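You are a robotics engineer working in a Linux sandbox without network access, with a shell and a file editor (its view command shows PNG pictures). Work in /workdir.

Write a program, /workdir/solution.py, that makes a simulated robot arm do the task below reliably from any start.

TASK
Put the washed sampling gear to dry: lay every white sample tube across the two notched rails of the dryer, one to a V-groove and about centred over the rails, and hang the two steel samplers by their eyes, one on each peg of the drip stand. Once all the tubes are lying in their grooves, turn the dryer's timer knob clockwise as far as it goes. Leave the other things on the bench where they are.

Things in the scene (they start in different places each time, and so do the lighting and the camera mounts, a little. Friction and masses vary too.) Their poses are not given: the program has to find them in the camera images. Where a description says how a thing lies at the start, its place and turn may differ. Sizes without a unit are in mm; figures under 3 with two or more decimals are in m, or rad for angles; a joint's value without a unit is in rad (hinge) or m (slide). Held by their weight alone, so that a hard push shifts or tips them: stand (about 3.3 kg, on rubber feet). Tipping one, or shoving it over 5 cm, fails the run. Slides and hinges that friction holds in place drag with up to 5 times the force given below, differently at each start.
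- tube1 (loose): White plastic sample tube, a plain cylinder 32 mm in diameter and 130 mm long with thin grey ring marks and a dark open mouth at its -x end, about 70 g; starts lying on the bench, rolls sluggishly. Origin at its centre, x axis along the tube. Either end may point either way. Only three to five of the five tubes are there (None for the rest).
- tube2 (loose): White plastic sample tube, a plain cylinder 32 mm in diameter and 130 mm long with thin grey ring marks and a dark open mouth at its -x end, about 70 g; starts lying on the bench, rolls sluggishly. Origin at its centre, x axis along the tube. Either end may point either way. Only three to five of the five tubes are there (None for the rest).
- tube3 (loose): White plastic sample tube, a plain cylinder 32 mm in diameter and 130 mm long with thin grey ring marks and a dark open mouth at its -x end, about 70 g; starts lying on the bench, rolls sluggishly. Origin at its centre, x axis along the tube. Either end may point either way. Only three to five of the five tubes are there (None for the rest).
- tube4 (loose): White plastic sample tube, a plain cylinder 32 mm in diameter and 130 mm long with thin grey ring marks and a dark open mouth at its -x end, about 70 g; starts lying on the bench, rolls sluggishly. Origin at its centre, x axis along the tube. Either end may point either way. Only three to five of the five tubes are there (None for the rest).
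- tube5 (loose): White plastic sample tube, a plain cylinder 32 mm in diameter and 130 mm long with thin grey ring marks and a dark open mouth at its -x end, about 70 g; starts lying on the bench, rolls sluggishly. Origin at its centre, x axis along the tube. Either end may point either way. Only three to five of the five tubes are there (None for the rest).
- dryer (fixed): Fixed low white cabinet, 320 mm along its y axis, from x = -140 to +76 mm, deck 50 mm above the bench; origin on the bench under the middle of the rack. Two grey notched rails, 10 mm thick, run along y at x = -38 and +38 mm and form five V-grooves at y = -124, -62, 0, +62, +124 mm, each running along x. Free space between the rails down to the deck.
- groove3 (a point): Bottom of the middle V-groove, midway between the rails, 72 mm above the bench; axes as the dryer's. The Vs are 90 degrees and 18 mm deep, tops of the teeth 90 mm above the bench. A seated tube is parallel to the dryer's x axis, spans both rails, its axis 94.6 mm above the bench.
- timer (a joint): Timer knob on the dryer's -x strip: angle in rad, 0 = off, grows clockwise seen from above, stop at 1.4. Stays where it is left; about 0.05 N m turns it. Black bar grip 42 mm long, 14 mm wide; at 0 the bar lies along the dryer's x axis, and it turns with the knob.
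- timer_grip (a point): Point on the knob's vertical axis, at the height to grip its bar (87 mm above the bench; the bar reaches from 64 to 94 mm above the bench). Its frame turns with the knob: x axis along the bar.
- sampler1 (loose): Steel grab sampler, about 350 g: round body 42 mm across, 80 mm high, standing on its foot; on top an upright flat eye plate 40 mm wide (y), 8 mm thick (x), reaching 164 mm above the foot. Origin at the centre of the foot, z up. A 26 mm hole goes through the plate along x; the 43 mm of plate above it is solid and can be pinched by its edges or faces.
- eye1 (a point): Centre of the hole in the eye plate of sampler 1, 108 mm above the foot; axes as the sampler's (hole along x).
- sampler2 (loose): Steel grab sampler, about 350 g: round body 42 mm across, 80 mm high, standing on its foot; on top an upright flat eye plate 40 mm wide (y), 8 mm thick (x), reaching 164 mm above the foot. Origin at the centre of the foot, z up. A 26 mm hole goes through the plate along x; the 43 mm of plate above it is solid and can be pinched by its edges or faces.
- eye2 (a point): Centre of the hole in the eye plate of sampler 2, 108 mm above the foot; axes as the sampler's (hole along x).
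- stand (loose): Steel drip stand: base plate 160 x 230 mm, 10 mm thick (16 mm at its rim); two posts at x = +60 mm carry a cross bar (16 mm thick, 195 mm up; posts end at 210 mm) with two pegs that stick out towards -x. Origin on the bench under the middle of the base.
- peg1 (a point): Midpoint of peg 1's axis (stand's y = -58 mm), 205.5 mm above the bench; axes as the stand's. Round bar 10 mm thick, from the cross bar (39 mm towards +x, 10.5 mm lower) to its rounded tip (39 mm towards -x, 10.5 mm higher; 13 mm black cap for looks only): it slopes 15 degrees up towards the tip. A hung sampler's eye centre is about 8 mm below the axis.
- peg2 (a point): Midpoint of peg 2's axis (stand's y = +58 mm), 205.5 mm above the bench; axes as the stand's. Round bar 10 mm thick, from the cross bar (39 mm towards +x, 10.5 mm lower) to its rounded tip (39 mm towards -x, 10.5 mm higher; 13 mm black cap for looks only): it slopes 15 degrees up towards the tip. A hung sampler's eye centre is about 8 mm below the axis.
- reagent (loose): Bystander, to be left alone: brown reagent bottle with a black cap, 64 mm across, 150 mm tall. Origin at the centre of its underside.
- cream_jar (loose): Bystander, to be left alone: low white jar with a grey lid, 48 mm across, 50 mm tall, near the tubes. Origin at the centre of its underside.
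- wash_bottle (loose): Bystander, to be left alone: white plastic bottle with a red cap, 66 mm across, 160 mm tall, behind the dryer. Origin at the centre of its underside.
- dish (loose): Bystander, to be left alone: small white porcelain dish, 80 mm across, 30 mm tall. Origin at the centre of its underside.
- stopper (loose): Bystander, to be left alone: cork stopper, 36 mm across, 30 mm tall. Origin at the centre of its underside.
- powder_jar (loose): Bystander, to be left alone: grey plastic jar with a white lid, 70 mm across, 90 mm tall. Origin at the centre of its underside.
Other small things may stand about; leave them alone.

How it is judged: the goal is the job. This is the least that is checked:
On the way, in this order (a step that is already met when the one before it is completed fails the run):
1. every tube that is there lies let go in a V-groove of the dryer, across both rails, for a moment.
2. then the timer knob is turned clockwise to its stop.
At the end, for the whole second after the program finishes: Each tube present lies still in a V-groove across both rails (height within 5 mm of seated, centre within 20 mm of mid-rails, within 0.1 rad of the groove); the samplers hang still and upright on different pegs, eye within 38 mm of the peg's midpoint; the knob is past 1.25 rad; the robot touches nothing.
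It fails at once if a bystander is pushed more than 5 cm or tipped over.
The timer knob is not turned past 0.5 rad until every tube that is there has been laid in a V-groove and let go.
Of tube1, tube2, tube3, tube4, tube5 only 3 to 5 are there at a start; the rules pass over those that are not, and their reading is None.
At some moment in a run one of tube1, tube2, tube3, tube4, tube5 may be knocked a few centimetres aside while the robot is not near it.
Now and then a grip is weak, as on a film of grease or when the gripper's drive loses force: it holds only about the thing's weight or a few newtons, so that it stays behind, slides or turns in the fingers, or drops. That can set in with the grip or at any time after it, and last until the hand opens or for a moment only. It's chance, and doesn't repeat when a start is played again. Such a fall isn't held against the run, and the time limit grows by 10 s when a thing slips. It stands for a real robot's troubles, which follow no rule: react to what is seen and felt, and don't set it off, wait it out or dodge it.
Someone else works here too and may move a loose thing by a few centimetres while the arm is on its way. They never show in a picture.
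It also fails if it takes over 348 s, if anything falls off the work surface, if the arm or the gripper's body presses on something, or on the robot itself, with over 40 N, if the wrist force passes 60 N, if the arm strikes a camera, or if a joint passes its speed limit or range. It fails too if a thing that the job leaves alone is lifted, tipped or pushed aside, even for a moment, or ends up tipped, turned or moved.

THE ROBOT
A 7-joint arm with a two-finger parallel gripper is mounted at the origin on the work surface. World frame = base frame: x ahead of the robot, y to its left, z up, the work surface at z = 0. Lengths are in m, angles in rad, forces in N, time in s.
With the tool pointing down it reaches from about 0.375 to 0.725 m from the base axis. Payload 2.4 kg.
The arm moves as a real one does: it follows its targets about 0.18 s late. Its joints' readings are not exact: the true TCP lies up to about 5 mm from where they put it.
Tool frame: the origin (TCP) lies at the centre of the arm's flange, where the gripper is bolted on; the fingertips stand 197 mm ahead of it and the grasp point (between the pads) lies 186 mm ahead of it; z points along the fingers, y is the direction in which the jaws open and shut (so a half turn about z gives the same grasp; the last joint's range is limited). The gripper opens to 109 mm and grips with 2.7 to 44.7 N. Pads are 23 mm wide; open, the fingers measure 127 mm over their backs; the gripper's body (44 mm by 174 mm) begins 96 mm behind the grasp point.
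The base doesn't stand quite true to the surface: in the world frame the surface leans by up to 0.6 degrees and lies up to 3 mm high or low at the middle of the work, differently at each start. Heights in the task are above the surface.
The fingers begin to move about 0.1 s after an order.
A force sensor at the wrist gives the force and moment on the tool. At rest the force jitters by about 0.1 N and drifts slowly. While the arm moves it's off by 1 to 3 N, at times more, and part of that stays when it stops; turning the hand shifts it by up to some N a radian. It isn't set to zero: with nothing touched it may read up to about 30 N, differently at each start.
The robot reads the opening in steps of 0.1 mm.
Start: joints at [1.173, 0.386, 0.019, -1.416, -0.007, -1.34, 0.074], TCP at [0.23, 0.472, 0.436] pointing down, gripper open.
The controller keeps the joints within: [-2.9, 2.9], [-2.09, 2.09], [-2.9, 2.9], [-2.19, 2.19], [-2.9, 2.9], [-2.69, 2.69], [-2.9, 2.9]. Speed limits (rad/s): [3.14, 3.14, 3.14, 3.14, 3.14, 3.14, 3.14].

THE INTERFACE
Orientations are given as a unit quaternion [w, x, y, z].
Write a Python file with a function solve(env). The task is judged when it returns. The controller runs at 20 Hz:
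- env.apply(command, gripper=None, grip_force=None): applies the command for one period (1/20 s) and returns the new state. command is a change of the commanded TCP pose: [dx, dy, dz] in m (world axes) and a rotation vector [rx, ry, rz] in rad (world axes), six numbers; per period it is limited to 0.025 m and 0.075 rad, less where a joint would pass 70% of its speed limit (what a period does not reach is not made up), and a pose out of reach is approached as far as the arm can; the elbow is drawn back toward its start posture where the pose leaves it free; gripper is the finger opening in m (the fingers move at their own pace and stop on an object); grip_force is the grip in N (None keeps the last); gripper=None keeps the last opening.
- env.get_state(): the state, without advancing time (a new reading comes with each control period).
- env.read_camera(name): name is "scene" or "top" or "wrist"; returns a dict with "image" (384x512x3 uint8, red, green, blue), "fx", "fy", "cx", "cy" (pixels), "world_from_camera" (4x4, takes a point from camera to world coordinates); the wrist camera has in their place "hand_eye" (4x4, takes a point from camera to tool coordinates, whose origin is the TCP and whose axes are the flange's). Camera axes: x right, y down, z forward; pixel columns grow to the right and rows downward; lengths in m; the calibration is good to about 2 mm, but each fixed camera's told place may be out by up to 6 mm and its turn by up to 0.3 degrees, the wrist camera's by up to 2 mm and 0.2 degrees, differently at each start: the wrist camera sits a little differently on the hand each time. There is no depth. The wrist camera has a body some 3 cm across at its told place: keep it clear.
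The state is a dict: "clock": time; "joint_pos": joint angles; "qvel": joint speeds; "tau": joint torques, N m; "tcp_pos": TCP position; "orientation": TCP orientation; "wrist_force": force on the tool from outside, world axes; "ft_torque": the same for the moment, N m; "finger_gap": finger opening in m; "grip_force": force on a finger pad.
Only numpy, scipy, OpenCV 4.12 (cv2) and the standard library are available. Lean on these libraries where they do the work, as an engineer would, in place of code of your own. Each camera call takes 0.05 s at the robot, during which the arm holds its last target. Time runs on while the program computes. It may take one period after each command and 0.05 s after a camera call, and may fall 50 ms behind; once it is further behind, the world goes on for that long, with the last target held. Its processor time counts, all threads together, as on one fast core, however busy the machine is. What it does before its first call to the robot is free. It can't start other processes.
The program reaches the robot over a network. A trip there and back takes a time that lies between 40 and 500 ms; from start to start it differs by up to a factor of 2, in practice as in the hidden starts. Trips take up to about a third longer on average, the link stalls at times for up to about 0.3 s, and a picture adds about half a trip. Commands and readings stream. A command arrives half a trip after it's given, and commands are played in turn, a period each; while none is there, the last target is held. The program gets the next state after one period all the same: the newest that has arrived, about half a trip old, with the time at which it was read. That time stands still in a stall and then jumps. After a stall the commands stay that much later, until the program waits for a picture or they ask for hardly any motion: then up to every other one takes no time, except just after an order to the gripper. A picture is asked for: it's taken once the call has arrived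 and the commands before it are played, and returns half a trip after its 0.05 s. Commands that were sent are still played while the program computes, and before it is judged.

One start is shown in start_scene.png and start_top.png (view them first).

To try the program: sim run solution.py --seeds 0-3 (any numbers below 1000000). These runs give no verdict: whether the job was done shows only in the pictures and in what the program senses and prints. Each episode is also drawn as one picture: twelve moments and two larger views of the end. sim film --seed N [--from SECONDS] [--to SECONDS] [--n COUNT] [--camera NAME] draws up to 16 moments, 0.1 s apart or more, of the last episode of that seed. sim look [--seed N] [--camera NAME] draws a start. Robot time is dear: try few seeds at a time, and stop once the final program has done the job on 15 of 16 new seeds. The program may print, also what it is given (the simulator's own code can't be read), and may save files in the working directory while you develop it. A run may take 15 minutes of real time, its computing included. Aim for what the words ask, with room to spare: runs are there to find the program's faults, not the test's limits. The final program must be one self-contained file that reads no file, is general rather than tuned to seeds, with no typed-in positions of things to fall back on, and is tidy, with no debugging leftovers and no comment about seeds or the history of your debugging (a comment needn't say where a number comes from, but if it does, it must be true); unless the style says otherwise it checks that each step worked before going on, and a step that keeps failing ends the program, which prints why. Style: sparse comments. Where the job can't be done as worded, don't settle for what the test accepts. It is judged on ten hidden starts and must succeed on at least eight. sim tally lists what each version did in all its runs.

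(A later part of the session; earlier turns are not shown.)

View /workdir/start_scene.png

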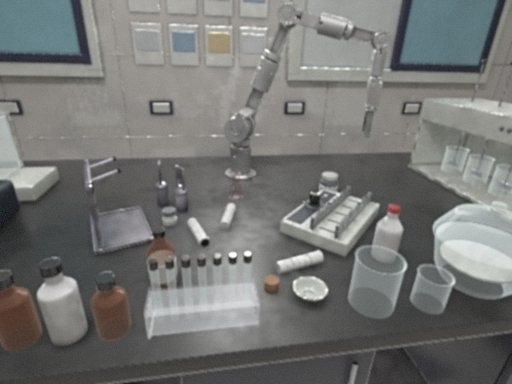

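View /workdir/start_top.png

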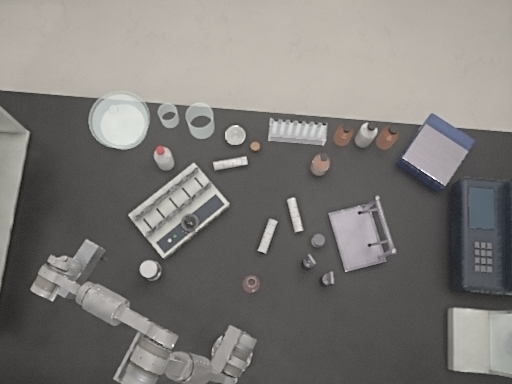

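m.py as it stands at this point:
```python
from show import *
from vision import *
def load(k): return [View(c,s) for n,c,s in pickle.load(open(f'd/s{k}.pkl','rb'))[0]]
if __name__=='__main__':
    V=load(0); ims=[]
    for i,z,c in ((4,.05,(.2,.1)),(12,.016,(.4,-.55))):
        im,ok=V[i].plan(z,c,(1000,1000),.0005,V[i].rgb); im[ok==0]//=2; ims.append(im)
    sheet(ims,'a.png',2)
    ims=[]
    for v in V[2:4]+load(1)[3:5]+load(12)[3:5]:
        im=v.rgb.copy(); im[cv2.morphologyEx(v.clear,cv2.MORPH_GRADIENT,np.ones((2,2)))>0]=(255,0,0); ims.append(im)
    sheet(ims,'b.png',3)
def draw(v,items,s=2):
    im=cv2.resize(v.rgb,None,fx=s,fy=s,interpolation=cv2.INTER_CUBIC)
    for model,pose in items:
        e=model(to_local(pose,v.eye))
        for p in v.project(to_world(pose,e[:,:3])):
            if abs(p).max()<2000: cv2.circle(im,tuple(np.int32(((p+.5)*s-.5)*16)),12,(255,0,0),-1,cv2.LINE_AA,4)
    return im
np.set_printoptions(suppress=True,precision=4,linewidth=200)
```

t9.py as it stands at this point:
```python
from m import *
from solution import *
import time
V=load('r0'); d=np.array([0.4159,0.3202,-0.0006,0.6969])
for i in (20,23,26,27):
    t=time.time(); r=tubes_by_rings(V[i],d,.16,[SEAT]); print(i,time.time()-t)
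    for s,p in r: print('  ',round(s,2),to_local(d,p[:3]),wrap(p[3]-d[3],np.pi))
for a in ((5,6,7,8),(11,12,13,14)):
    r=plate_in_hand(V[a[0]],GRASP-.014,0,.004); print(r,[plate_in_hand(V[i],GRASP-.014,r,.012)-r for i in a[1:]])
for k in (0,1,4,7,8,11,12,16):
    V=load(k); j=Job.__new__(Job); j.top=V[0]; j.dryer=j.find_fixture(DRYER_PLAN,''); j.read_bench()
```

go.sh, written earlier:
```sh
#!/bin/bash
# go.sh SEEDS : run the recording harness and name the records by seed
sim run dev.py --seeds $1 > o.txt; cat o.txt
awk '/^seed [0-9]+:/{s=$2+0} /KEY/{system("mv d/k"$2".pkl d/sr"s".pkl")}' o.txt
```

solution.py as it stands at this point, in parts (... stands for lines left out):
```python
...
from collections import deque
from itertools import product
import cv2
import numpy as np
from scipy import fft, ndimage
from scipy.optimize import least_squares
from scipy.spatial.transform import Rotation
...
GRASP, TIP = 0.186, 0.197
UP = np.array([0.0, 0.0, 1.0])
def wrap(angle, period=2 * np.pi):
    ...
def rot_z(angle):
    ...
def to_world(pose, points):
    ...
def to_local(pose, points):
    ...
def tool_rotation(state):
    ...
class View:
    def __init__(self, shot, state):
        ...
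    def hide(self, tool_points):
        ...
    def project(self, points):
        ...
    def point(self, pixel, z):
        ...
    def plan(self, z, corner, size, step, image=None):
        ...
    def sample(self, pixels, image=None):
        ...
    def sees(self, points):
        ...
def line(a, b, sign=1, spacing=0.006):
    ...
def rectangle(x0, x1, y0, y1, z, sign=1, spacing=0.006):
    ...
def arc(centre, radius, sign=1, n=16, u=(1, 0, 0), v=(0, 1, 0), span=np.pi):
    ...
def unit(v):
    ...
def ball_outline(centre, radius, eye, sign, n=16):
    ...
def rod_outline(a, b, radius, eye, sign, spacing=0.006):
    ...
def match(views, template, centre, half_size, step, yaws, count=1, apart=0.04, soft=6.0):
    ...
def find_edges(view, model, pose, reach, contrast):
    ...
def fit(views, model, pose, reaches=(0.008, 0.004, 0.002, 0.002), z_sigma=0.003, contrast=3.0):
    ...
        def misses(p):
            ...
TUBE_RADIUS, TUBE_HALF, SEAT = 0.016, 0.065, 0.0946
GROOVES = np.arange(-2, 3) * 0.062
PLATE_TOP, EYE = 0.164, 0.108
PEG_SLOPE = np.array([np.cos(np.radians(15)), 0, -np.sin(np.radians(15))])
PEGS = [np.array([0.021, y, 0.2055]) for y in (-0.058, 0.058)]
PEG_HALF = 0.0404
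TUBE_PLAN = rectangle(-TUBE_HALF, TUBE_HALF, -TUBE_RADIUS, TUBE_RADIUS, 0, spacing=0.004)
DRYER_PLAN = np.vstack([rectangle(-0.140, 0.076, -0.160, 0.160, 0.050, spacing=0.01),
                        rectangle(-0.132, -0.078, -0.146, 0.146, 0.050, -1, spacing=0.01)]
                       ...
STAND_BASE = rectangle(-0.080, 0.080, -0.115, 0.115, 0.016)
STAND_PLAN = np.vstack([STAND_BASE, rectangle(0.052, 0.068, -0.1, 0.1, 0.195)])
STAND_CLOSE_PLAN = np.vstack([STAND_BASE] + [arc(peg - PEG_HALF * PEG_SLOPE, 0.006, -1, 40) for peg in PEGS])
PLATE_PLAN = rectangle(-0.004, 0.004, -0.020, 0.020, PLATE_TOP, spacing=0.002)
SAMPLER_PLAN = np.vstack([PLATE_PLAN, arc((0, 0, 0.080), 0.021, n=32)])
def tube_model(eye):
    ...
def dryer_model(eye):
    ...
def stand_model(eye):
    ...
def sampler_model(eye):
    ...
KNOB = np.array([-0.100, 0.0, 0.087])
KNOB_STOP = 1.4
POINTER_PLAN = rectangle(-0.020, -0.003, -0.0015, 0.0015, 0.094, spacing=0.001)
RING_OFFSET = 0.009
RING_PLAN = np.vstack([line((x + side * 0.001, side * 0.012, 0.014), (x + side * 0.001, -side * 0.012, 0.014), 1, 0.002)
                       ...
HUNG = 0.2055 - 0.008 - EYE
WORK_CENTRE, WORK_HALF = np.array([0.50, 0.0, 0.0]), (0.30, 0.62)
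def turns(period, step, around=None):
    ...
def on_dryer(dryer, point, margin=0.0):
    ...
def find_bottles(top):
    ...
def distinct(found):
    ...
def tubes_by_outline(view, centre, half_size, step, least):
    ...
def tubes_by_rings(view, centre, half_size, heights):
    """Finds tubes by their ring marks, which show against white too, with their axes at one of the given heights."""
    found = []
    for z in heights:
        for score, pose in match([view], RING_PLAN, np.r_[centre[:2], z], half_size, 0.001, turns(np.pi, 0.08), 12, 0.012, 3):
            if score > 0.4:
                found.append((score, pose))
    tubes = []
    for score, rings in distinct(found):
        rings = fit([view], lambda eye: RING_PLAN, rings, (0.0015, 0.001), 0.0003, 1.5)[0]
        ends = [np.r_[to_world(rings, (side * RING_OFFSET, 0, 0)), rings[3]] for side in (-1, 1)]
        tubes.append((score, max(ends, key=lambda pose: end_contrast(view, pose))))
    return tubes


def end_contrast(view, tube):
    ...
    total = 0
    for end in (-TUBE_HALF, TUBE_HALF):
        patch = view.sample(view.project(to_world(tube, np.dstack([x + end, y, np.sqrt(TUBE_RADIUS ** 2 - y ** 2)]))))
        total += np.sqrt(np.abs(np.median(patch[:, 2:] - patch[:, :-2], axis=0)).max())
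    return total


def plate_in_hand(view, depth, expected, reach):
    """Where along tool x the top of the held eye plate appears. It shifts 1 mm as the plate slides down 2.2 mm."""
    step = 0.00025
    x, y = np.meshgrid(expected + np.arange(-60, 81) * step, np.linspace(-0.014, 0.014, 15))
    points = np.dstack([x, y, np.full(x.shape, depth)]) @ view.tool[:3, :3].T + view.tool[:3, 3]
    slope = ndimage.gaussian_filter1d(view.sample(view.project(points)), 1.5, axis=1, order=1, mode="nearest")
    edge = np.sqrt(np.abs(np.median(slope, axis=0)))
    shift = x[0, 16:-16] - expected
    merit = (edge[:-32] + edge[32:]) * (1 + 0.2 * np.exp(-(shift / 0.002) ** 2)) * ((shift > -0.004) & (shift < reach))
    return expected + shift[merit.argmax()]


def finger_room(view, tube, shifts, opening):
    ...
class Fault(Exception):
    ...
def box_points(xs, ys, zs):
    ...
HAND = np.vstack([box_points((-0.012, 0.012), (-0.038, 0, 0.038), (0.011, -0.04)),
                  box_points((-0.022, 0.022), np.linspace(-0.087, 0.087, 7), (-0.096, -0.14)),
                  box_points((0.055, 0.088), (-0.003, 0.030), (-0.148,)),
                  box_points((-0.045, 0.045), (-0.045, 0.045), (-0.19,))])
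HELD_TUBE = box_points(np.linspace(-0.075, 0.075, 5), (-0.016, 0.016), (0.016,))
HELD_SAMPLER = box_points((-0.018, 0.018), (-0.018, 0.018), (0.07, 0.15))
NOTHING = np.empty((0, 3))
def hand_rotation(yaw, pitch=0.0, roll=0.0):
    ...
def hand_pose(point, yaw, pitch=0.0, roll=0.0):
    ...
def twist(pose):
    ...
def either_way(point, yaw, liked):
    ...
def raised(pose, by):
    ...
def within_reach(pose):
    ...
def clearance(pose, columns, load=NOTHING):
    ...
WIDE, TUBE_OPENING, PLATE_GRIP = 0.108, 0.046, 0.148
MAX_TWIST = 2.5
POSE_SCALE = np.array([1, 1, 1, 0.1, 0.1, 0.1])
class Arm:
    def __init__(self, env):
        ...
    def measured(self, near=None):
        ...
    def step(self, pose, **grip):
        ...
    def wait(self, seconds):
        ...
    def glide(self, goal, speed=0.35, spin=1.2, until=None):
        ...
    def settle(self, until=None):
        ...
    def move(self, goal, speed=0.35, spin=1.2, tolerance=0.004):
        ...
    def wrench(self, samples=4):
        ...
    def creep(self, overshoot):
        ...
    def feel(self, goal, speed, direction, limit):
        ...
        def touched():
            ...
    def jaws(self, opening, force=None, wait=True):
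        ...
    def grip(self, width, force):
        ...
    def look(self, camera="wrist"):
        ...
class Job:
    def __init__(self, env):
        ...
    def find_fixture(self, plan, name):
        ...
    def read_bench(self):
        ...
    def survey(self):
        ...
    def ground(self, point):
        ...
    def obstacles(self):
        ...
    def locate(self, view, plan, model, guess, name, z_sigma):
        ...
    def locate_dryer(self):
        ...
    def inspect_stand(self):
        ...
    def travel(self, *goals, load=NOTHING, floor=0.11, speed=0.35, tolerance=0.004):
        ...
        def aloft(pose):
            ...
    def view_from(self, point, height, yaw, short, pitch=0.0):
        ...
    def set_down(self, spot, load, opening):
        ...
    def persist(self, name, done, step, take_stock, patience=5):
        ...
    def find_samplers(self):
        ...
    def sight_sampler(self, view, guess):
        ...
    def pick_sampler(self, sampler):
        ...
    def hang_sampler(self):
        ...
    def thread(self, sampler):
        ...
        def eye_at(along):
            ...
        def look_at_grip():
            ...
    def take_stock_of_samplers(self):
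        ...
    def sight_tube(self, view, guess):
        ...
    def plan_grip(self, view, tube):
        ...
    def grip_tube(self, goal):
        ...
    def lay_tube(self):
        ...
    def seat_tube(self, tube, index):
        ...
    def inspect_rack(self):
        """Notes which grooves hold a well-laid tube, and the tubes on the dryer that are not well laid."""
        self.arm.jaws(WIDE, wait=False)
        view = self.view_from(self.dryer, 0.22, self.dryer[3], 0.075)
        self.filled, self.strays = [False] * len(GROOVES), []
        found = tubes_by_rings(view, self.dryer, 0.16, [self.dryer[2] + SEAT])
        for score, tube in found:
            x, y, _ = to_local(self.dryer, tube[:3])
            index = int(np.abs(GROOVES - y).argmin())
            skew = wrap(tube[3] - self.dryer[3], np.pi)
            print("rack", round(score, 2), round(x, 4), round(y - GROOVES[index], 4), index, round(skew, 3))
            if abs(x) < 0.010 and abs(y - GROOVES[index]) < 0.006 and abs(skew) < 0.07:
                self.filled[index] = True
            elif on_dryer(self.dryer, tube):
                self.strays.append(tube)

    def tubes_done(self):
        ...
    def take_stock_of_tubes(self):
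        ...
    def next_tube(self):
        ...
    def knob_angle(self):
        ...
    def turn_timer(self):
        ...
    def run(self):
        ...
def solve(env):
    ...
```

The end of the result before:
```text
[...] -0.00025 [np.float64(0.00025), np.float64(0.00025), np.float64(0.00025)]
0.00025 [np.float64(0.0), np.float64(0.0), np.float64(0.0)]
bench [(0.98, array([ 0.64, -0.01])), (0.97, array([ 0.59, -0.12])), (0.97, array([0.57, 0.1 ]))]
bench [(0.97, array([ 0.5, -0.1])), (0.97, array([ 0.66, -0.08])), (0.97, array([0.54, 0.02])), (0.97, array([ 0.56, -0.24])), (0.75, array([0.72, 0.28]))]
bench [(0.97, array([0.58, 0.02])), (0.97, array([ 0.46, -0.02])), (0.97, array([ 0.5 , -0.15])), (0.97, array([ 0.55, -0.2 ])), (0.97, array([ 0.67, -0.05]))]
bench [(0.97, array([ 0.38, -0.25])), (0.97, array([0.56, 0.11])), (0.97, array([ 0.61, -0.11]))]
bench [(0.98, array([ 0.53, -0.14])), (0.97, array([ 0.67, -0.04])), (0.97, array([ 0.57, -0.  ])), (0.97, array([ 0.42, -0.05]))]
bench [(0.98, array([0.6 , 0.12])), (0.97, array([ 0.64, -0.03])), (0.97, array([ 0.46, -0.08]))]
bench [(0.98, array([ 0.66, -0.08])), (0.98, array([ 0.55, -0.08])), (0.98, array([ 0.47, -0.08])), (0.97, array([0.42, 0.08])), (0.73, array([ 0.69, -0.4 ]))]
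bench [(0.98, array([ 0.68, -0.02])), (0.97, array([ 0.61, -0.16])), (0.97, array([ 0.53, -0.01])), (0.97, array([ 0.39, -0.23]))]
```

```bash
cd /workdir; cat > t9.py <<'E'
from m import *
from solution import *
V=load('r0'); d=np.array([0.4159,0.3202,-0.0006,0.6969]); ims=[]
for i in (20,23,26,27):
    v=V[i]
    for s,p in distinct([f for f in match([v],RING_PLAN,d[:3]+SEAT*UP,.16,.001,turns(np.pi,.08),12,.012,3) if f[0]>.5]):
        p=fit([v], lambda eye: RING_PLAN, p, (0.0015, 0.001), 0.0003, 1.5)[0]
        x, y = np.meshgrid(np.arange(-180, 181) * 0.0005, np.linspace(-0.012, 0.012, 49))
        patch=v.sample(v.project(to_world(p,np.dstack([x,y,np.sqrt(.016**2-y*y)]))))
        g=np.abs(ndimage.gaussian_filter1d(patch[8:-8].mean(0),1.5,order=1))
        print(i,to_local(d,p[:3]),[g[np.abs(x[0]-e)<.003].max().round(2) for e in (-.074,-.056,.056,.074)])
        ims.append(np.dstack([np.uint8(np.clip((patch-120)*2,0,255))]*3))
sheet(ims,'a.png',2,2.5)
E
python3 t9.py
```

View /workdir/a.png

```text
20 [-0.0161  0.1207  0.0946] [np.float32(11.55), np.float32(0.2), np.float32(2.12), np.float32(2.5)]
23 [0.0098 0.0598 0.0947] [np.float32(19.97), np.float32(0.1), np.float32(4.88), np.float32(1.23)]
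26 [-0.0098 -0.0009  0.0946] [np.float32(0.62), np.float32(21.26), np.float32(0.15), np.float32(8.59)]
26 [-0.0156  0.1228  0.0947] [np.float32(4.54), np.float32(0.1), np.float32(7.72), np.float32(0.22)]
26 [0.0102 0.0619 0.0946] [np.float32(0.5), np.float32(5.53), np.float32(3.13), np.float32(1.13)]
27 [-0.0089 -0.0029  0.0946] [np.float32(1.22), np.float32(26.28), np.float32(0.08), np.float32(26.52)]
27 [0.011  0.0599 0.0946] [np.float32(21.28), np.float32(0.17), np.float32(24.47), np.float32(0.16)]
27 [-0.0144  0.1215  0.0946] [np.float32(12.76), np.float32(0.1), np.float32(1.62), np.float32(24.5)]
```

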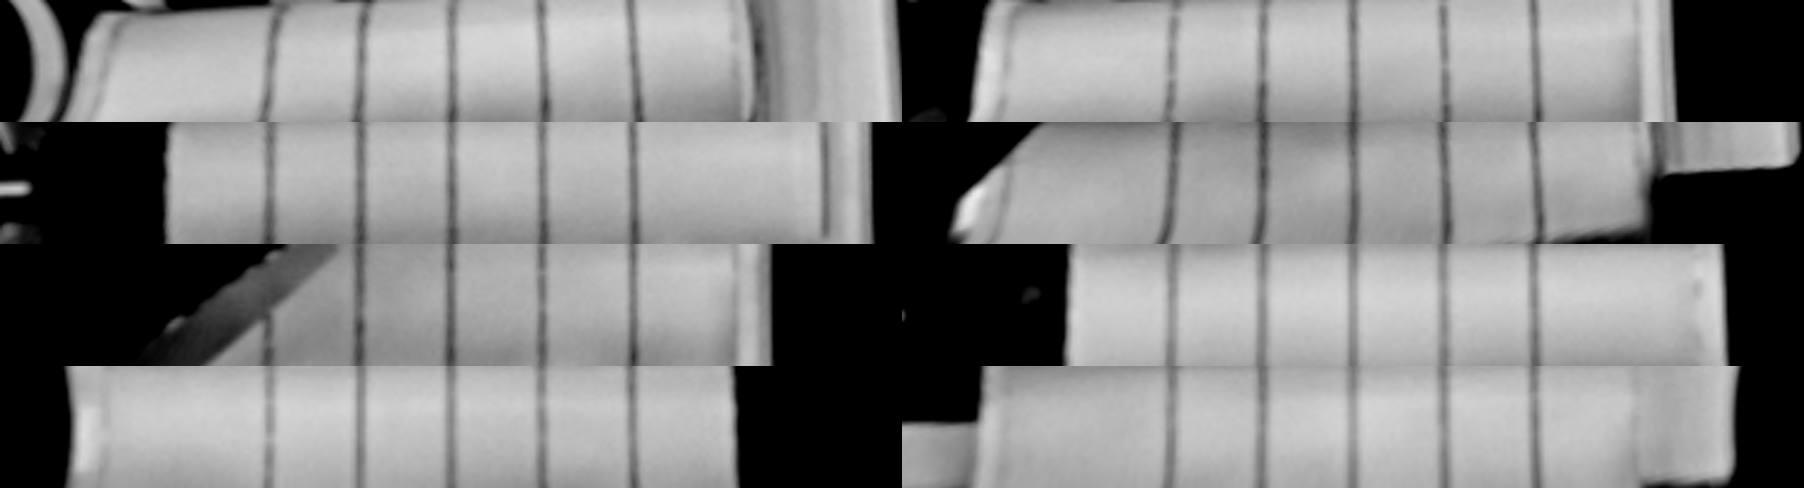

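```bash
cd /workdir; python3 - <<'E'
s=open('task.py').read()
a=s.index("        ends = [np.r_[to_world(rings"); b=s.index("def plate_in_hand")
s=s[:a]+'''        closed_end = max((-1, 1), key=lambda side: step_across(view, rings, side * (TUBE_HALF - RING_OFFSET)))
        tubes.append((score, np.r_[to_world(rings, (-closed_end * RING_OFFSET, 0, 0)), rings[3]]))
    return tubes


def step_across(view, tube, along):
    x, y = np.meshgrid(along + np.arange(-8, 9) * 0.0005, np.linspace(-0.008, 0.008, 17))
    patch = view.sample(view.project(to_world(tube, np.dstack([x, y, np.sqrt(TUBE_RADIUS ** 2 - y ** 2)]))))
    return np.abs(ndimage.gaussian_filter1d(patch.mean(0), 1.5, order=1, mode="nearest")).max()


'''+s[b:]
s=s.replace("if score > 0.4:","if score > 0.5:").replace("abs(y - GROOVES[index]) < 0.006 and abs(skew) < 0.07","abs(y - GROOVES[index]) < 0.010 and abs(skew) < 0.12")
open('task.py','w').write(s)
E
cat vision.py task.py > solution.py; ./go.sh 1-4
```

```text
seed 1: stopped at 368.01 s: out of time (368.01 s, 4.13 s of it while the program computed)
  peaks (forces smoothed over 0.04 s; joint_speed as a share of its limit): {'wrist_N': 8.74, 'joint_speed': 0.43}; upsets: ['tube4 knocked at 44.3 s']
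  printed:
    bench [(0.97, array([ 0.5, -0.1])), (0.97, array([ 0.66, -0.08])), (0.97, array([0.54, 0.02])), (0.97, array([ 0.56, -0.24])), (0.75, array([0.72, 0.28]))]
    dryer 0.82 0.95 [ 0.5242  0.2809 -0.0064  0.8849]
    stand 0.78 0.73 [ 0.4862 -0.4622 -0.0026  5.1049]
    peg 0 0.88 [ 0.0356 -0.0282  0.0855]
    peg 1 0.88 [0.0354 0.0521 0.0855]
    cand [ 0.3    -0.312  -0.0026] 0.8457398414611816 1
    sampler 0.7 [ 0.355  -0.3795 -0.0026  0.45  ]
       in hand -0.0005 -0.0002
       in hand -0.0005 -0.0005
    stand 0.81 0.71 [ 0.4866 -0.4625 -0.0028  5.1048]
       in hand -0.0005 -0.0002
       lowered 0.009246419044638826
    stand 0.76 0.65 [ 0.4867 -0.4623 -0.0036  5.1064]
    peg 0 0.97 [ 0.0497 -0.0568  0.0855]
    peg 1 0.89 [0.0374 0.0529 0.0855]
    t 31.0667
    tube []
    tube [0.89]
       agree 0.9487179487179487 [ 0.5453  0.0095  0.011  -0.0097]
       spare 0.007 [0.    0.    0.002] [0. 0. 0.]
       seat False [ 0.0039 -0.0012  0.0014]
    tube [0.88]
       agree 0.9743589743589743 [ 0.4957 -0.1084  0.0117  0.0141]
       spare 0.007 [0.    0.    0.002] [0. 0. 0.]
    laying the tubes: it slipped out of the fingers; trying again
    bench [(0.97, array([ 0.5, -0.1])), (0.97, array([ 0.56, -0.24])), (0.95, array([0.53, 0.06])), (0.75, array([0.72, 0.28])), (0.72, array([ 0.5 , -0.58]))]
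    rack 0.73 0.0014 -0.0054 4 -0.026
    tube []
    tube [0.87]
       agree 0.8846153846153846 [0.5312 0.0542 0.0108 0.0572]
       spare 0.007 [-0.015 -0.     0.002] [-0.  0.  0.]
    laying the tubes: it slipped out of the fingers; trying again
    bench [(0.97, array([ 0.5, -0.1])), (0.97, array([ 0.56, -0.24])), (0.96, array([0.53, 0.06])), (0.75, array([0.72, 0.28])), (0.73, array([ 0.5 , -0.58]))]
    rack 0.75 0.0013 -0.0006 4 -0.002
    tube []
    tube [0.87]
       agree 0.8974358974358975 [0.5315 0.0548 0.0108 0.0148]
       spare 0.007 [-0.02  -0.     0.002] [0. 0. 0.]
       seat False [0.0009 0.0006 0.0007]
    tube [0.88]
       agree 0.9230769230769231 [ 0.4955 -0.1048  0.0116  0.0147]
       spare 0.007 [0.    0.    0.002] [-0.  0.  0.]
       seat False [ 0.0031 -0.0017  0.0011]
    tube [0.92]
       agree 1.0 [ 0.5577 -0.2476  0.0124  2.026 ]
       spare 0.007 [0.    0.    0.002] [0. 0. 0.]
       seat False [ 0.0026 -0.0025  0.0023]
    tube [0.59]
       agree 0.358974358974359 [ 0.5226 -0.5028  0.0124  0.3344]
    tube [0.81, 0.73, 0.71]
       agree 0.8076923076923077 [ 0.489  -0.5269  0.0224  0.3845]
    tube []
    bench [(0.75, array([0.72, 0.28])), (0.73, array([ 0.5 , -0.58]))]
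    rack 0.85 -0.0027 0.0021 1 -0.0
    rack 0.8 0.0013 0.0001 2 0.001
    rack 0.76 0.0012 -0.002 4 -0.008
    rack 0.75 0.0007 -0.0015 3 -0.001
    tube []
    tube [0.59]
       agree 0.4358974358974359 [ 0.523  -0.5004  0.0124  0.3845]
    tube [0.82, 0.71]
       agree 0.8461538461538461 [ 0.4889 -0.5274  0.0224  0.3839]
    tube []
    bench [(0.75, array([0.72, 0.28])), (0.73, array([ 0.5 , -0.58]))]
    rack 0.84 -0.0027 0.0021 1 0.0
    rack 0.81 0.0013 0.0001 2 -0.001
    rack 0.78 0.0012 -0.002 4 -0.008
    rack 0.75 0.0007 -0.0015 3 -0.001
    tube []
    tube [0.58]
       agree 0.3974358974358974 [ 0.5232 -0.503   0.0124  0.3382]
    tube [0.81, 0.73, 0.69]
       agree 0.8717948717948718 [ 0.488  -0.5268  0.0224  0.3853]
    tube []
    bench [(0.75, array([0.72, 0.28])), (0.73, array([ 0.5 , -0.58]))]
    rack 0.83 -0.0027 0.002 1 -0.004
    rack 0.79 0.0014 0.0001 2 0.001
    rack 0.76 0.0012 -0.002 4 -0.007
    rack 0.75 0.0008 -0.0015 3 -0.001
    tube []
    tube [0.58]
       agree 0.41025641025641024 [ 0.5236 -0.5028  0.0124  0.3377]
    tube [0.81, 0.69, 0.67]
       agree 0.8846153846153846 [ 0.4885 -0.5266  0.0224  0.3857]
    tube []
    bench [(0.75, array([0.72, 0.28])), (0.73, array([ 0.5 , -0.58]))]
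    rack 0.82 -0.0024 0.0034 1 -0.005
    rack 0.77 0.0016 0.0015 2 0.004
    rack 0.76 0.0013 -0.0006 4 -0.002
    rack 0.76 0.0009 -0.0001 3 0.001
    tube []
    tube [0.59]
       agree 0.3717948717948718 [ 0.5231 -0.5025  0.0124  0.3343]
    tube [0.81, 0.7, 0.7]
       agree 0.8589743589743589 [ 0.4881 -0.5269  0.0224  0.3859]
    tube []
    bench [(0.75, array([0.72, 0.28])), (0.73, array([ 0.5 , -0.58]))]
    rack 0.83 -0.0024 0.0034 1 -0.003
    rack 0.79 0.0016 0.0015 2 0.002
    rack 0.76 0.001 -0.0015 3 -0.002
    rack 0.76 0.0013 -0.0006 4 -0.003
    tube []
    tube [0.59]
       agree 0.4358974358974359 [ 0.5228 -0.501   0.0124  0.3665]
    tube [0.81, 0.72, 0.72]
       agree 0.8205128205128205 [ 0.4903 -0.5261  0.0224  0.3854]
    tube []
    bench [(0.75, array([0.72, 0.28])), (0.73, array([ 0.5 , -0.58]))]
    rack 0.84 -0.0027 0.002 1 -0.004
    rack 0.8 0.0014 0.0001 2 0.001
    rack 0.76 0.0012 -0.002 4 -0.01
    rack 0.75 0.0007 -0.0015 3 -0.001
    tube []
    tube [0.59]
       agree 0.4358974358974359 [ 0.5229 -0.5006  0.0124  0.3836]
    tube [0.82, 0.71, 0.64]
       agree 0.8205128205128205 [ 0.4879 -0.5281  0.0224  0.3844]
    tube []
    bench [(0.75, array([0.72, 0.28])), (0.73, array([ 0.5 , -0.58]))]
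    rack 0.83 -0.0027 0.002 1 -0.006
    rack 0.8 0.0013 0.0001 2 0.003
    rack 0.77 0.0012 -0.002 4 -0.009
    rack 0.76 0.0007 -0.0015 3 -0.003
    tube []
    tube [0.59]
       agree 0.4358974358974359 [ 0.5225 -0.5009  0.0124  0.3867]
    tube [0.82, 0.71, 0.6]
       agree 0.8333333333333334 [ 0.4887 -0.5275  0.0224  0.3857]
    tube []
    bench [(0.75, array([0.72, 0.28])), (0.73, array([ 0.5 , -0.58]))]
    rack 0.82 -0.0021 0.0027 1 0.0
    rack 0.8 0.0019 0.0007 2 0.003
    rack 0.75 0.0011 -0.0001 3 0.001
    rack 0.74 0.0015 -0.0006 4 -0.007
    tube []
    tube [0.58]
       agree 0.3717948717948718 [ 0.5232 -0.5025  0.0124  0.3326]
    tube [0.81, 0.76, 0.71]
       agree 0.8461538461538461 [ 0.4883 -0.5268  0.0224  0.3856]
    tube []
    bench [(0.75, array([0.72, 0.28])), (0.73, array([ 0.5 , -0.58]))]
    rack 0.84 -0.0026 0.002 1 -0.0
    rack 0.77 0.0014 0.0015 2 0.003
    rack 0.76 0.0008 -0.0015 3 -0.001
    rack 0.76 0.0013 -0.002 4 -0.01
    tube []
    tube [0.58]
       agree 0.4358974358974359 [ 0.5226 -0.5005  0.0124  0.3854]
    tube [0.81, 0.74, 0.72]
       agree 0.8205128205128205 [ 0.4914 -0.5259  0.0224  0.3848]
    tube []
    bench [(0.75, array([0.72, 0.28])), (0.72, array([ 0.5 , -0.58]))]
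    rack 0.82 -0.0024 0.0034 1 -0.002
    rack 0.77 0.0016 -0.0035 2 -0.002
    rack 0.76 0.0013 -0.0006 4 -0.003
    rack 0.75 0.0009 -0.0015 3 -0.003
    tube []
    tube [0.58]
       agree 0.4358974358974359 [ 0.5229 -0.5007  0.0124  0.3846]
    tube [0.82, 0.72, 0.66]
       agree 0.8461538461538461 [ 0.4866 -0.5289  0.0224  0.3824]
    tube []
    bench [(0.75, array([0.72, 0.28])), (0.73, array([ 0.5 , -0.58]))]
    rack 0.84 -0.0028 0.002 1 -0.006
    rack 0.81 0.0013 0.0001 2 0.002
    rack 0.76 0.0007 -0.0015 3 -0.001
    rack 0.75 0.0012 -0.002 4 -0.008
    tube []
    tube [0.58]
       agree 0.4358974358974359 [ 0.5231 -0.5004  0.0124  0.3853]
    tube [0.82, 0.71, 0.57]
       agree 0.8333333333333334 [ 0.4872 -0.5288  0.0224  0.3821]
    tube []
    bench [(0.75, array([0.72, 0.28])), (0.73, array([ 0.5 , -0.58]))]
    rack 0.81 -0.0023 0.0035 1 0.0
    rack 0.77 0.0017 -0.0007 2 -0.0
    rack 0.77 0.001 -0.0001 3 0.002
    rack 0.76 0.0014 -0.0006 4 -0.005
    tube []
    tube [0.57]
       agree 0.4358974358974359 [ 0.5214 -0.4998  0.0124  0.3824]
    tube [0.83, 0.71, 0.71]
       agree 0.8717948717948718 [ 0.4894 -0.5278  0.0224  0.3825]
    tube []
    bench [(0.75, array([0.72, 0.28])), (0.73, array([ 0.5 , -0.58]))]
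    rack 0.81 -0.0022 0.0013 1 -0.001
    rack 0.79 0.0018 -0.0007 2 0.001
    rack 0.76 0.0014 -0.0006 4 -0.004
    rack 0.76 0.0011 -0.0001 3 0.003
    tube []
    KEY 32906
seed 2: stopped at 348.01 s: out of time (348.01 s, 6.06 s of it while the program computed)
  peaks (forces smoothed over 0.04 s; joint_speed as a share of its limit): {'wrist_N': 6.09, 'joint_speed': 0.46}; upsets: ['tube1 was moved 19 mm at 35.4 s', 'tube5 knocked at 60.5 s']
  printed:
    bench [(0.98, array([ 0.57, -0.16])), (0.97, array([ 0.57, -0.01])), (0.97, array([ 0.44, -0.11]))]
    dryer 0.85 0.94 [ 0.5032  0.2504 -0.0055  0.8276]
    stand 0.81 0.79 [ 0.5061 -0.4383 -0.0048  5.1767]
    peg 0 0.87 [ 0.039  -0.056   0.0855]
    peg 1 0.89 [0.041  0.0473 0.0855]
    cand [ 0.392  -0.274  -0.0048] 0.9208192229270935 1
    sampler 0.82 [ 0.3895 -0.272  -0.0048  1.53  ]
       in hand 0.0002 0.0
       in hand 0.0002 -0.0002
    stand 0.87 0.82 [ 0.5065 -0.4388 -0.0068  5.176 ]
       in hand 0.0002 0.0
       lowered 0.008866019242541323
    stand 0.84 0.76 [ 0.5065 -0.4388 -0.0068  5.1731]
    peg 0 0.88 [ 0.0384 -0.0573  0.0855]
    peg 1 0.98 [0.0511 0.054  0.0855]
    t 33.4667
    tube [0.89]
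       agree 0.8846153846153846 [ 0.5631 -0.0096  0.0098  1.0121]
       spare 0.007 [0.    0.    0.002] [-0.  0.  0.]
       seat True [ 0.0013 -0.0015  0.0003]
    tube [0.91]
       agree 0.8846153846153846 [ 0.4529 -0.1229  0.0096  2.9486]
       spare 0.007 [0.    0.    0.002] [-0.  0.  0.]
       seat False [ 0.0022 -0.0002  0.0006]
    tube []
    bench [(0.97, array([0.41, 0.06])), (0.83, array([0.64, 0.24])), (0.74, array([0.56, 0.31]))]
    rack 0.85 -0.001 -0.0039 4 -0.019
    rack 0.83 0.0012 -0.0015 3 -0.003
    tube []
    tube []
    tube [0.94]
       agree 0.8846153846153846 [0.4033 0.0621 0.01   0.3937]
       spare 0.007 [0.    0.    0.002] [0. 0. 0.]
       seat False [ 0.0007 -0.0009  0.    ]
    bench [(0.84, array([0.64, 0.24]))]
    rack 0.85 -0.0012 -0.0066 4 -0.029
    rack 0.83 0.001 -0.0015 3 -0.001
    rack 0.79 0.0008 -0.0047 2 -0.004
    tube []
    bench [(0.85, array([0.64, 0.24]))]
    rack 0.81 -0.0012 -0.0095 4 -0.022
    rack 0.8 0.0012 -0.0029 3 0.0
    rack 0.78 0.001 -0.0047 2 -0.007
    tube []
    bench [(0.85, array([0.64, 0.24]))]
    rack 0.84 -0.0011 -0.008 4 -0.027
    rack 0.83 0.0011 -0.0015 3 -0.002
    rack 0.81 0.0009 -0.0046 2 0.0
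    tube []
    bench [(0.85, array([0.64, 0.24]))]
    rack 0.81 -0.001 -0.0066 4 -0.026
    rack 0.81 0.0009 -0.0046 2 -0.003
    rack 0.79 0.0013 -0.0016 3 -0.008
    tube []
    bench [(0.85, array([0.64, 0.24]))]
    rack 0.84 0.0003 -0.0036 3 -0.002
    rack 0.81 -0.0016 -0.0059 4 -0.029
    rack 0.75 0.0002 -0.0004 2 -0.004
    tube []
    bench [(0.85, array([0.64, 0.24]))]
    rack 0.84 -0.0011 -0.008 4 -0.026
    rack 0.82 0.001 -0.0032 2 -0.0
    rack 0.82 0.0012 -0.0001 3 -0.002
    tube []
    bench [(0.85, array([0.64, 0.24]))]
    rack 0.84 -0.0011 -0.008 4 -0.027
    rack 0.83 0.0011 -0.0015 3 -0.001
    rack 0.81 0.0009 -0.0046 2 0.001
    tube []
    bench [(0.85, array([0.64, 0.24]))]
    rack 0.81 -0.0012 -0.0094 4 -0.025
    rack 0.8 0.0012 -0.0001 3 -0.004
    rack 0.79 0.0011 -0.0047 2 -0.01
    tube []
    bench [(0.85, array([0.64, 0.24]))]
    rack 0.85 -0.0011 -0.008 4 -0.026
    rack 0.83 0.0011 -0.0015 3 -0.001
    rack 0.81 0.0009 -0.0046 2 0.0
    tube []
    bench [(0.85, array([0.64, 0.24]))]
    rack 0.81 -0.0011 -0.008 4 -0.025
    rack 0.8 0.001 -0.0046 2 0.002
    rack 0.79 0.0012 -0.0015 3 -0.005
    tube []
    bench [(0.85, array([0.64, 0.24]))]
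    rack 0.83 -0.0011 -0.008 4 -0.029
    rack 0.83 0.0011 -0.0001 3 -0.003
    rack 0.8 0.0009 -0.0032 2 0.001
    tube []
    bench [(0.85, array([0.64, 0.24]))]
    rack 0.85 -0.0011 -0.008 4 -0.026
    rack 0.82 0.0011 -0.0015 3 -0.002
    rack 0.81 0.0009 -0.0032 2 -0.001
    tube []
    bench [(0.85, array([0.64, 0.24]))]
    rack 0.82 0.0002 -0.0022 3 -0.008
    rack 0.79 -0.0018 -0.0101 4 -0.029
    rack 0.78 -0.0001 -0.0018 2 -0.005
    tube []
    laying the tubes: a tube cannot be found; trying again
    bench [(0.85, array([0.64, 0.24]))]
    rack 0.84 0.0009 -0.0033 2 -0.01
    rack 0.84 -0.0009 -0.0052 4 -0.03
    rack 0.8 0.0011 -0.0015 3 0.001
    tube []
    bench [(0.85, array([0.64, 0.24]))]
    rack 0.84 -0.0011 -0.008 4 -0.024
    rack 0.83 0.0011 -0.0015 3 -0.001
    rack 0.81 0.001 -0.0032 2 -0.001
    tube []
    bench [(0.85, array([0.64, 0.24]))]
    rack 0.85 -0.0011 -0.008 4 -0.027
    rack 0.83 0.0011 -0.0015 3 -0.002
    rack 0.81 0.0009 -0.0032 2 -0.001
    tube []
    bench [(0.85, array([0.64, 0.24]))]
    rack 0.84 -0.0011 -0.008 4 -0.028
    rack 0.82 0.001 -0.0032 2 -0.002
    rack 0.82 0.0012 -0.0001 3 -0.001
    tube []
    bench [(0.85, array([0.64, 0.24]))]
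    rack 0.85 -0.0011 -0.008 4 -0.025
    rack 0.83 0.0011 -0.0015 3 -0.001
    rack 0.81 0.0009 -0.0046 2 0.001
    tube []
    bench [(0.85, array([0.64, 0.24]))]
    rack 0.81 -0.0009 -0.0052 4 -0.026
    rack 0.81 0.0009 -0.0046 2 -0.002
    rack 0.8 0.0011 -0.0001 3 -0.004
    tube []
    bench [(0.85, array([0.64, 0.24]))]
    rack 0.81 -0.0011 -0.008 4 -0.024
    rack 0.79 0.0012 -0.0001 3 -0.003
    rack 0.79 0.001 -0.0046 2 -0.002
    tube []
    bench [(0.85, array([0.64, 0.24]))]
    rack 0.86 -0.0019 -0.0086 4 -0.038
    rack 0.8 0.0002 -0.0036 3 0.004
    rack 0.79 -0.0001 -0.0004 2 -0.011
    tube []
    bench [(0.85, array([0.64, 0.24]))]
    rack 0.81 -0.0012 -0.0095 4 -0.022
    rack 0.79 0.0012 -0.0029 3 0.001
    rack 0.78 0.001 -0.0047 2 -0.005
    tube []
    bench [(0.85, array([0.64, 0.24]))]
    rack 0.8 -0.0012 -0.0095 4 -0.023
    rack 0.79 0.0012 -0.0029 3 0.0
    rack 0.79 0.0011 -0.0047 2 -0.009
    tube []
    bench [(0.85, array([0.64, 0.24]))]
    rack 0.85 -0.0011 -0.008 4 -0.027
    rack 0.82 0.0011 -0.0015 3 -0.001
    rack 0.81 0.0009 -0.0032 2 -0.0
    tube []
    bench [(0.85, array([0.64, 0.24]))]
    rack 0.81 -0.0011 -0.008 4 -0.025
    rack 0.8 0.0012 -0.0015 3 -0.005
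    rack 0.79 0.001 -0.0046 2 0.004
    tube []
    bench [(0.85, array([0.64, 0.24]))]
    KEY 14512
seed 3: ran (175.81 s, 2.23 s of it while the program computed)
  peaks (forces smoothed over 0.04 s; joint_speed as a share of its limit): {'wrist_N': 11.28, 'joint_speed': 0.5}; upsets: ['tube1 was moved 25 mm at 4.7 s', 'tube5 knocked at 34.5 s']
  printed:
    bench [(0.98, array([ 0.51, -0.02])), (0.97, array([ 0.7 , -0.13])), (0.97, array([0.44, 0.08])), (0.97, array([ 0.55, -0.17])), (0.97, array([ 0.38, -0.19]))]
    dryer 0.83 0.97 [ 0.531   0.2805 -0.0074  0.8523]
    stand 0.83 0.85 [ 0.4651 -0.4289 -0.0052  4.6744]
    peg 0 0.87 [ 0.0419 -0.0547  0.0855]
    peg 1 0.89 [0.0424 0.0478 0.0855]
    cand [ 0.448  -0.24   -0.0052] 0.8885723948478699 1
    sampler 0.76 [ 0.454  -0.2335 -0.0052  1.8   ]
       in hand 0.0 0.0
       in hand 0.0 0.0
    stand 0.9 0.8 [ 0.4647 -0.4291 -0.007   4.6723]
       in hand 0.0 0.0
       lowered 0.008118821235712087
    stand 0.81 0.78 [ 0.4651 -0.429  -0.0057  4.6724]
    peg 0 0.89 [ 0.0404 -0.0547  0.0855]
    peg 1 0.98 [0.0512 0.0542 0.0855]
    t 32.975
    tube [0.9, 0.59]
       agree 0.8846153846153846 [0.4331 0.0821 0.0094 2.9131]
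       spare 0.007 [0.    0.    0.002] [0. 0. 0.]
       seat False [ 0.0008 -0.0006  0.0004]
    tube [0.9, 0.57]
       agree 0.8974358974358975 [ 0.5089 -0.0188  0.0097  2.728 ]
       spare 0.007 [0.    0.    0.002] [0. 0. 0.]
       seat False [ 0.0011 -0.0007  0.0006]
    tube [0.91]
       agree 0.8846153846153846 [ 0.7026 -0.1222  0.0099  1.2107]
       spare 0.007 [0.    0.    0.002] [0. 0. 0.]
       seat False [ 0.0009 -0.0007  0.0005]
    tube [0.93]
       agree 1.0 [ 0.5335 -0.1457  0.0101  2.1274]
    tube [0.94]
       agree 1.0 [ 0.5329 -0.1456  0.0101  2.1272]
       spare -0.004999999999999999 [-0.005  0.     0.002] [0. 0. 0.]
    laying the tubes: there is no room to grip the tube; trying again
    bench [(0.97, array([ 0.54, -0.15])), (0.97, array([ 0.3 , -0.04]))]
    rack 0.85 -0.0004 0.0021 2 0.014
    rack 0.84 -0.0006 -0.0039 3 0.008
    rack 0.83 0.001 -0.006 4 -0.034
    tube [0.95]
       agree 1.0 [ 0.2973 -0.0302  0.0098  1.2645]
       spare 0.007 [ 0.045  -0.      0.0048] [-0.   -0.35  0.  ]
       seat False [0.0001 0.0001 0.0011]
    tube [0.94]
       agree 1.0 [ 0.5335 -0.1457  0.0101  2.1265]
       spare -0.004500000000000002 [-0.005 -0.     0.002] [0. 0. 0.]
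    laying the tubes: there is no room to grip the tube; trying again
    bench [(0.97, array([ 0.54, -0.15]))]
    rack 0.85 -0.0006 -0.0025 3 0.007
    rack 0.85 -0.0003 0.0021 2 0.015
    rack 0.83 0.001 -0.006 4 -0.03
    rack 0.83 -0.002 0.0032 1 -0.006
    tube [0.93]
       agree 1.0 [ 0.5333 -0.1457  0.0101  2.1268]
       spare -0.004999999999999999 [0.    0.    0.002] [0. 0. 0.]
    laying the tubes: there is no room to grip the tube; trying again
    bench [(0.97, array([ 0.54, -0.15]))]
    rack 0.84 -0.0005 -0.0039 3 0.003
    rack 0.84 -0.0003 0.0021 2 0.014
    rack 0.84 0.0009 -0.006 4 -0.031
    rack 0.82 -0.002 0.0032 1 -0.003
    tube [0.93]
       agree 1.0 [ 0.5333 -0.1457  0.0101  2.1267]
       spare -0.0034999999999999996 [0.    0.    0.002] [-0.  0.  0.]
       seat True [ 0.0011 -0.0008  0.0016]
    bench []
    rack 0.85 -0.0003 0.0021 2 0.015
    rack 0.85 -0.0014 0.0056 0 0.024
    rack 0.84 -0.0006 -0.0039 3 0.006
    rack 0.84 -0.0019 0.0032 1 -0.004
    rack 0.83 0.001 -0.006 4 -0.032
    t 156.4167
    knob 0.9594669342041016 [-0.101   0.0001  0.    ] 0.039999999999999813
       torque 0.6819941590841233
    knob 0.9625351428985596 [-0.1005 -0.0005  0.    ] 1.3799999999999992
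    rack 0.85 -0.0004 0.0021 2 0.014
    rack 0.84 -0.0014 0.0042 0 0.023
    rack 0.83 -0.002 0.0018 1 0.002
    rack 0.82 -0.0007 -0.0053 3 0.009
    rack 0.82 0.0009 0.0001 4 -0.001
    KEY 45853
seed 4: ran (142.7 s, 1.4 s of it while the program computed)
  peaks (forces smoothed over 0.04 s; joint_speed as a share of its limit): {'wrist_N': 12.27, 'joint_speed': 0.38}
  printed:
    bench [(0.97, array([0.58, 0.02])), (0.97, array([ 0.46, -0.02])), (0.97, array([ 0.5 , -0.15])), (0.97, array([ 0.55, -0.2 ])), (0.97, array([ 0.67, -0.05]))]
    dryer 0.83 0.88 [ 0.503   0.3407 -0.005   0.7113]
    stand 0.82 0.83 [ 0.4743 -0.4068 -0.0003  4.4208]
    peg 0 0.89 [ 0.0402 -0.0558  0.0855]
    peg 1 0.88 [0.0393 0.0474 0.0855]
    cand [ 0.396  -0.138  -0.0006] 0.8983843326568604 1
    sampler 0.66 [ 0.404  -0.1355 -0.0007  0.36  ]
       in hand 0.0002 0.0
       in hand 0.0002 -0.0002
    stand 0.88 0.8 [ 0.4751 -0.4056 -0.0014  4.4195]
       in hand 0.0002 -0.0002
       lowered 0.009784427197998324
    stand 0.79 0.79 [ 0.4746 -0.4067 -0.0005  4.4196]
    peg 0 0.9 [ 0.0393 -0.053   0.0855]
    peg 1 0.96 [0.0501 0.0585 0.0855]
    t 36.1417
    tube [0.91, 0.77, 0.62]
       agree 1.0 [0.5875 0.0171 0.0138 1.4146]
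       spare 0.007 [0.    0.    0.002] [-0.  0.  0.]
       seat True [ 0.0021 -0.0015  0.0016]
    tube [0.9]
       agree 1.0 [ 0.4683 -0.017   0.0141  1.0947]
       spare 0.007 [0.    0.    0.002] [-0.  0.  0.]
       seat True [ 0.0015 -0.0019  0.0006]
    tube [0.94]
       agree 1.0 [ 0.6792 -0.0533  0.0143  0.6993]
       spare 0.007 [0.    0.    0.002] [0. 0. 0.]
       seat True [ 0.0014 -0.0018  0.0028]
    tube [0.96, 0.95]
       agree 1.0 [ 0.5045 -0.1468  0.0153  0.632 ]
       spare 0.007 [0.    0.    0.002] [-0.  0.  0.]
       seat True [ 0.0012 -0.0018  0.0016]
    tube [0.94]
       agree 1.0 [ 0.5592 -0.194   0.0155  0.5569]
       spare 0.007 [0.    0.    0.002] [0. 0. 0.]
       seat True [ 0.0014 -0.0015  0.0022]
    bench []
    rack 0.89 0.0004 0.0008 2 0.002
    rack 0.89 -0.0006 -0.0019 1 -0.005
    rack 0.89 0.0004 -0.0026 4 -0.016
    rack 0.88 -0.0006 -0.0031 3 -0.014
    rack 0.87 -0.0001 0.0014 0 0.005
    t 123.7583
    knob 0.9599592685699463 [-0.0999 -0.001   0.    ] -1.1102230246251565e-16
       torque 0.9767232599708274
    knob 0.9626725912094116 [-0.0989 -0.0009  0.    ] 1.3799999999999992
    rack 0.9 -0.0002 0.0002 1 0.008
    rack 0.89 -0.0001 -0.001 3 -0.004
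    rack 0.89 0.0003 0.0022 0 0.006
    rack 0.88 0.0008 -0.0034 2 0.001
    rack 0.86 0.0008 -0.0054 4 -0.025
    KEY 41661
seed 1 drawn, picture: /workdir/pics/film_23_1.png
seed 2 drawn, picture: /workdir/pics/film_23_2.png
seed 3 drawn, picture: /workdir/pics/film_23_3.png
seed 4 drawn, picture: /workdir/pics/film_23_4.png
4 run
```

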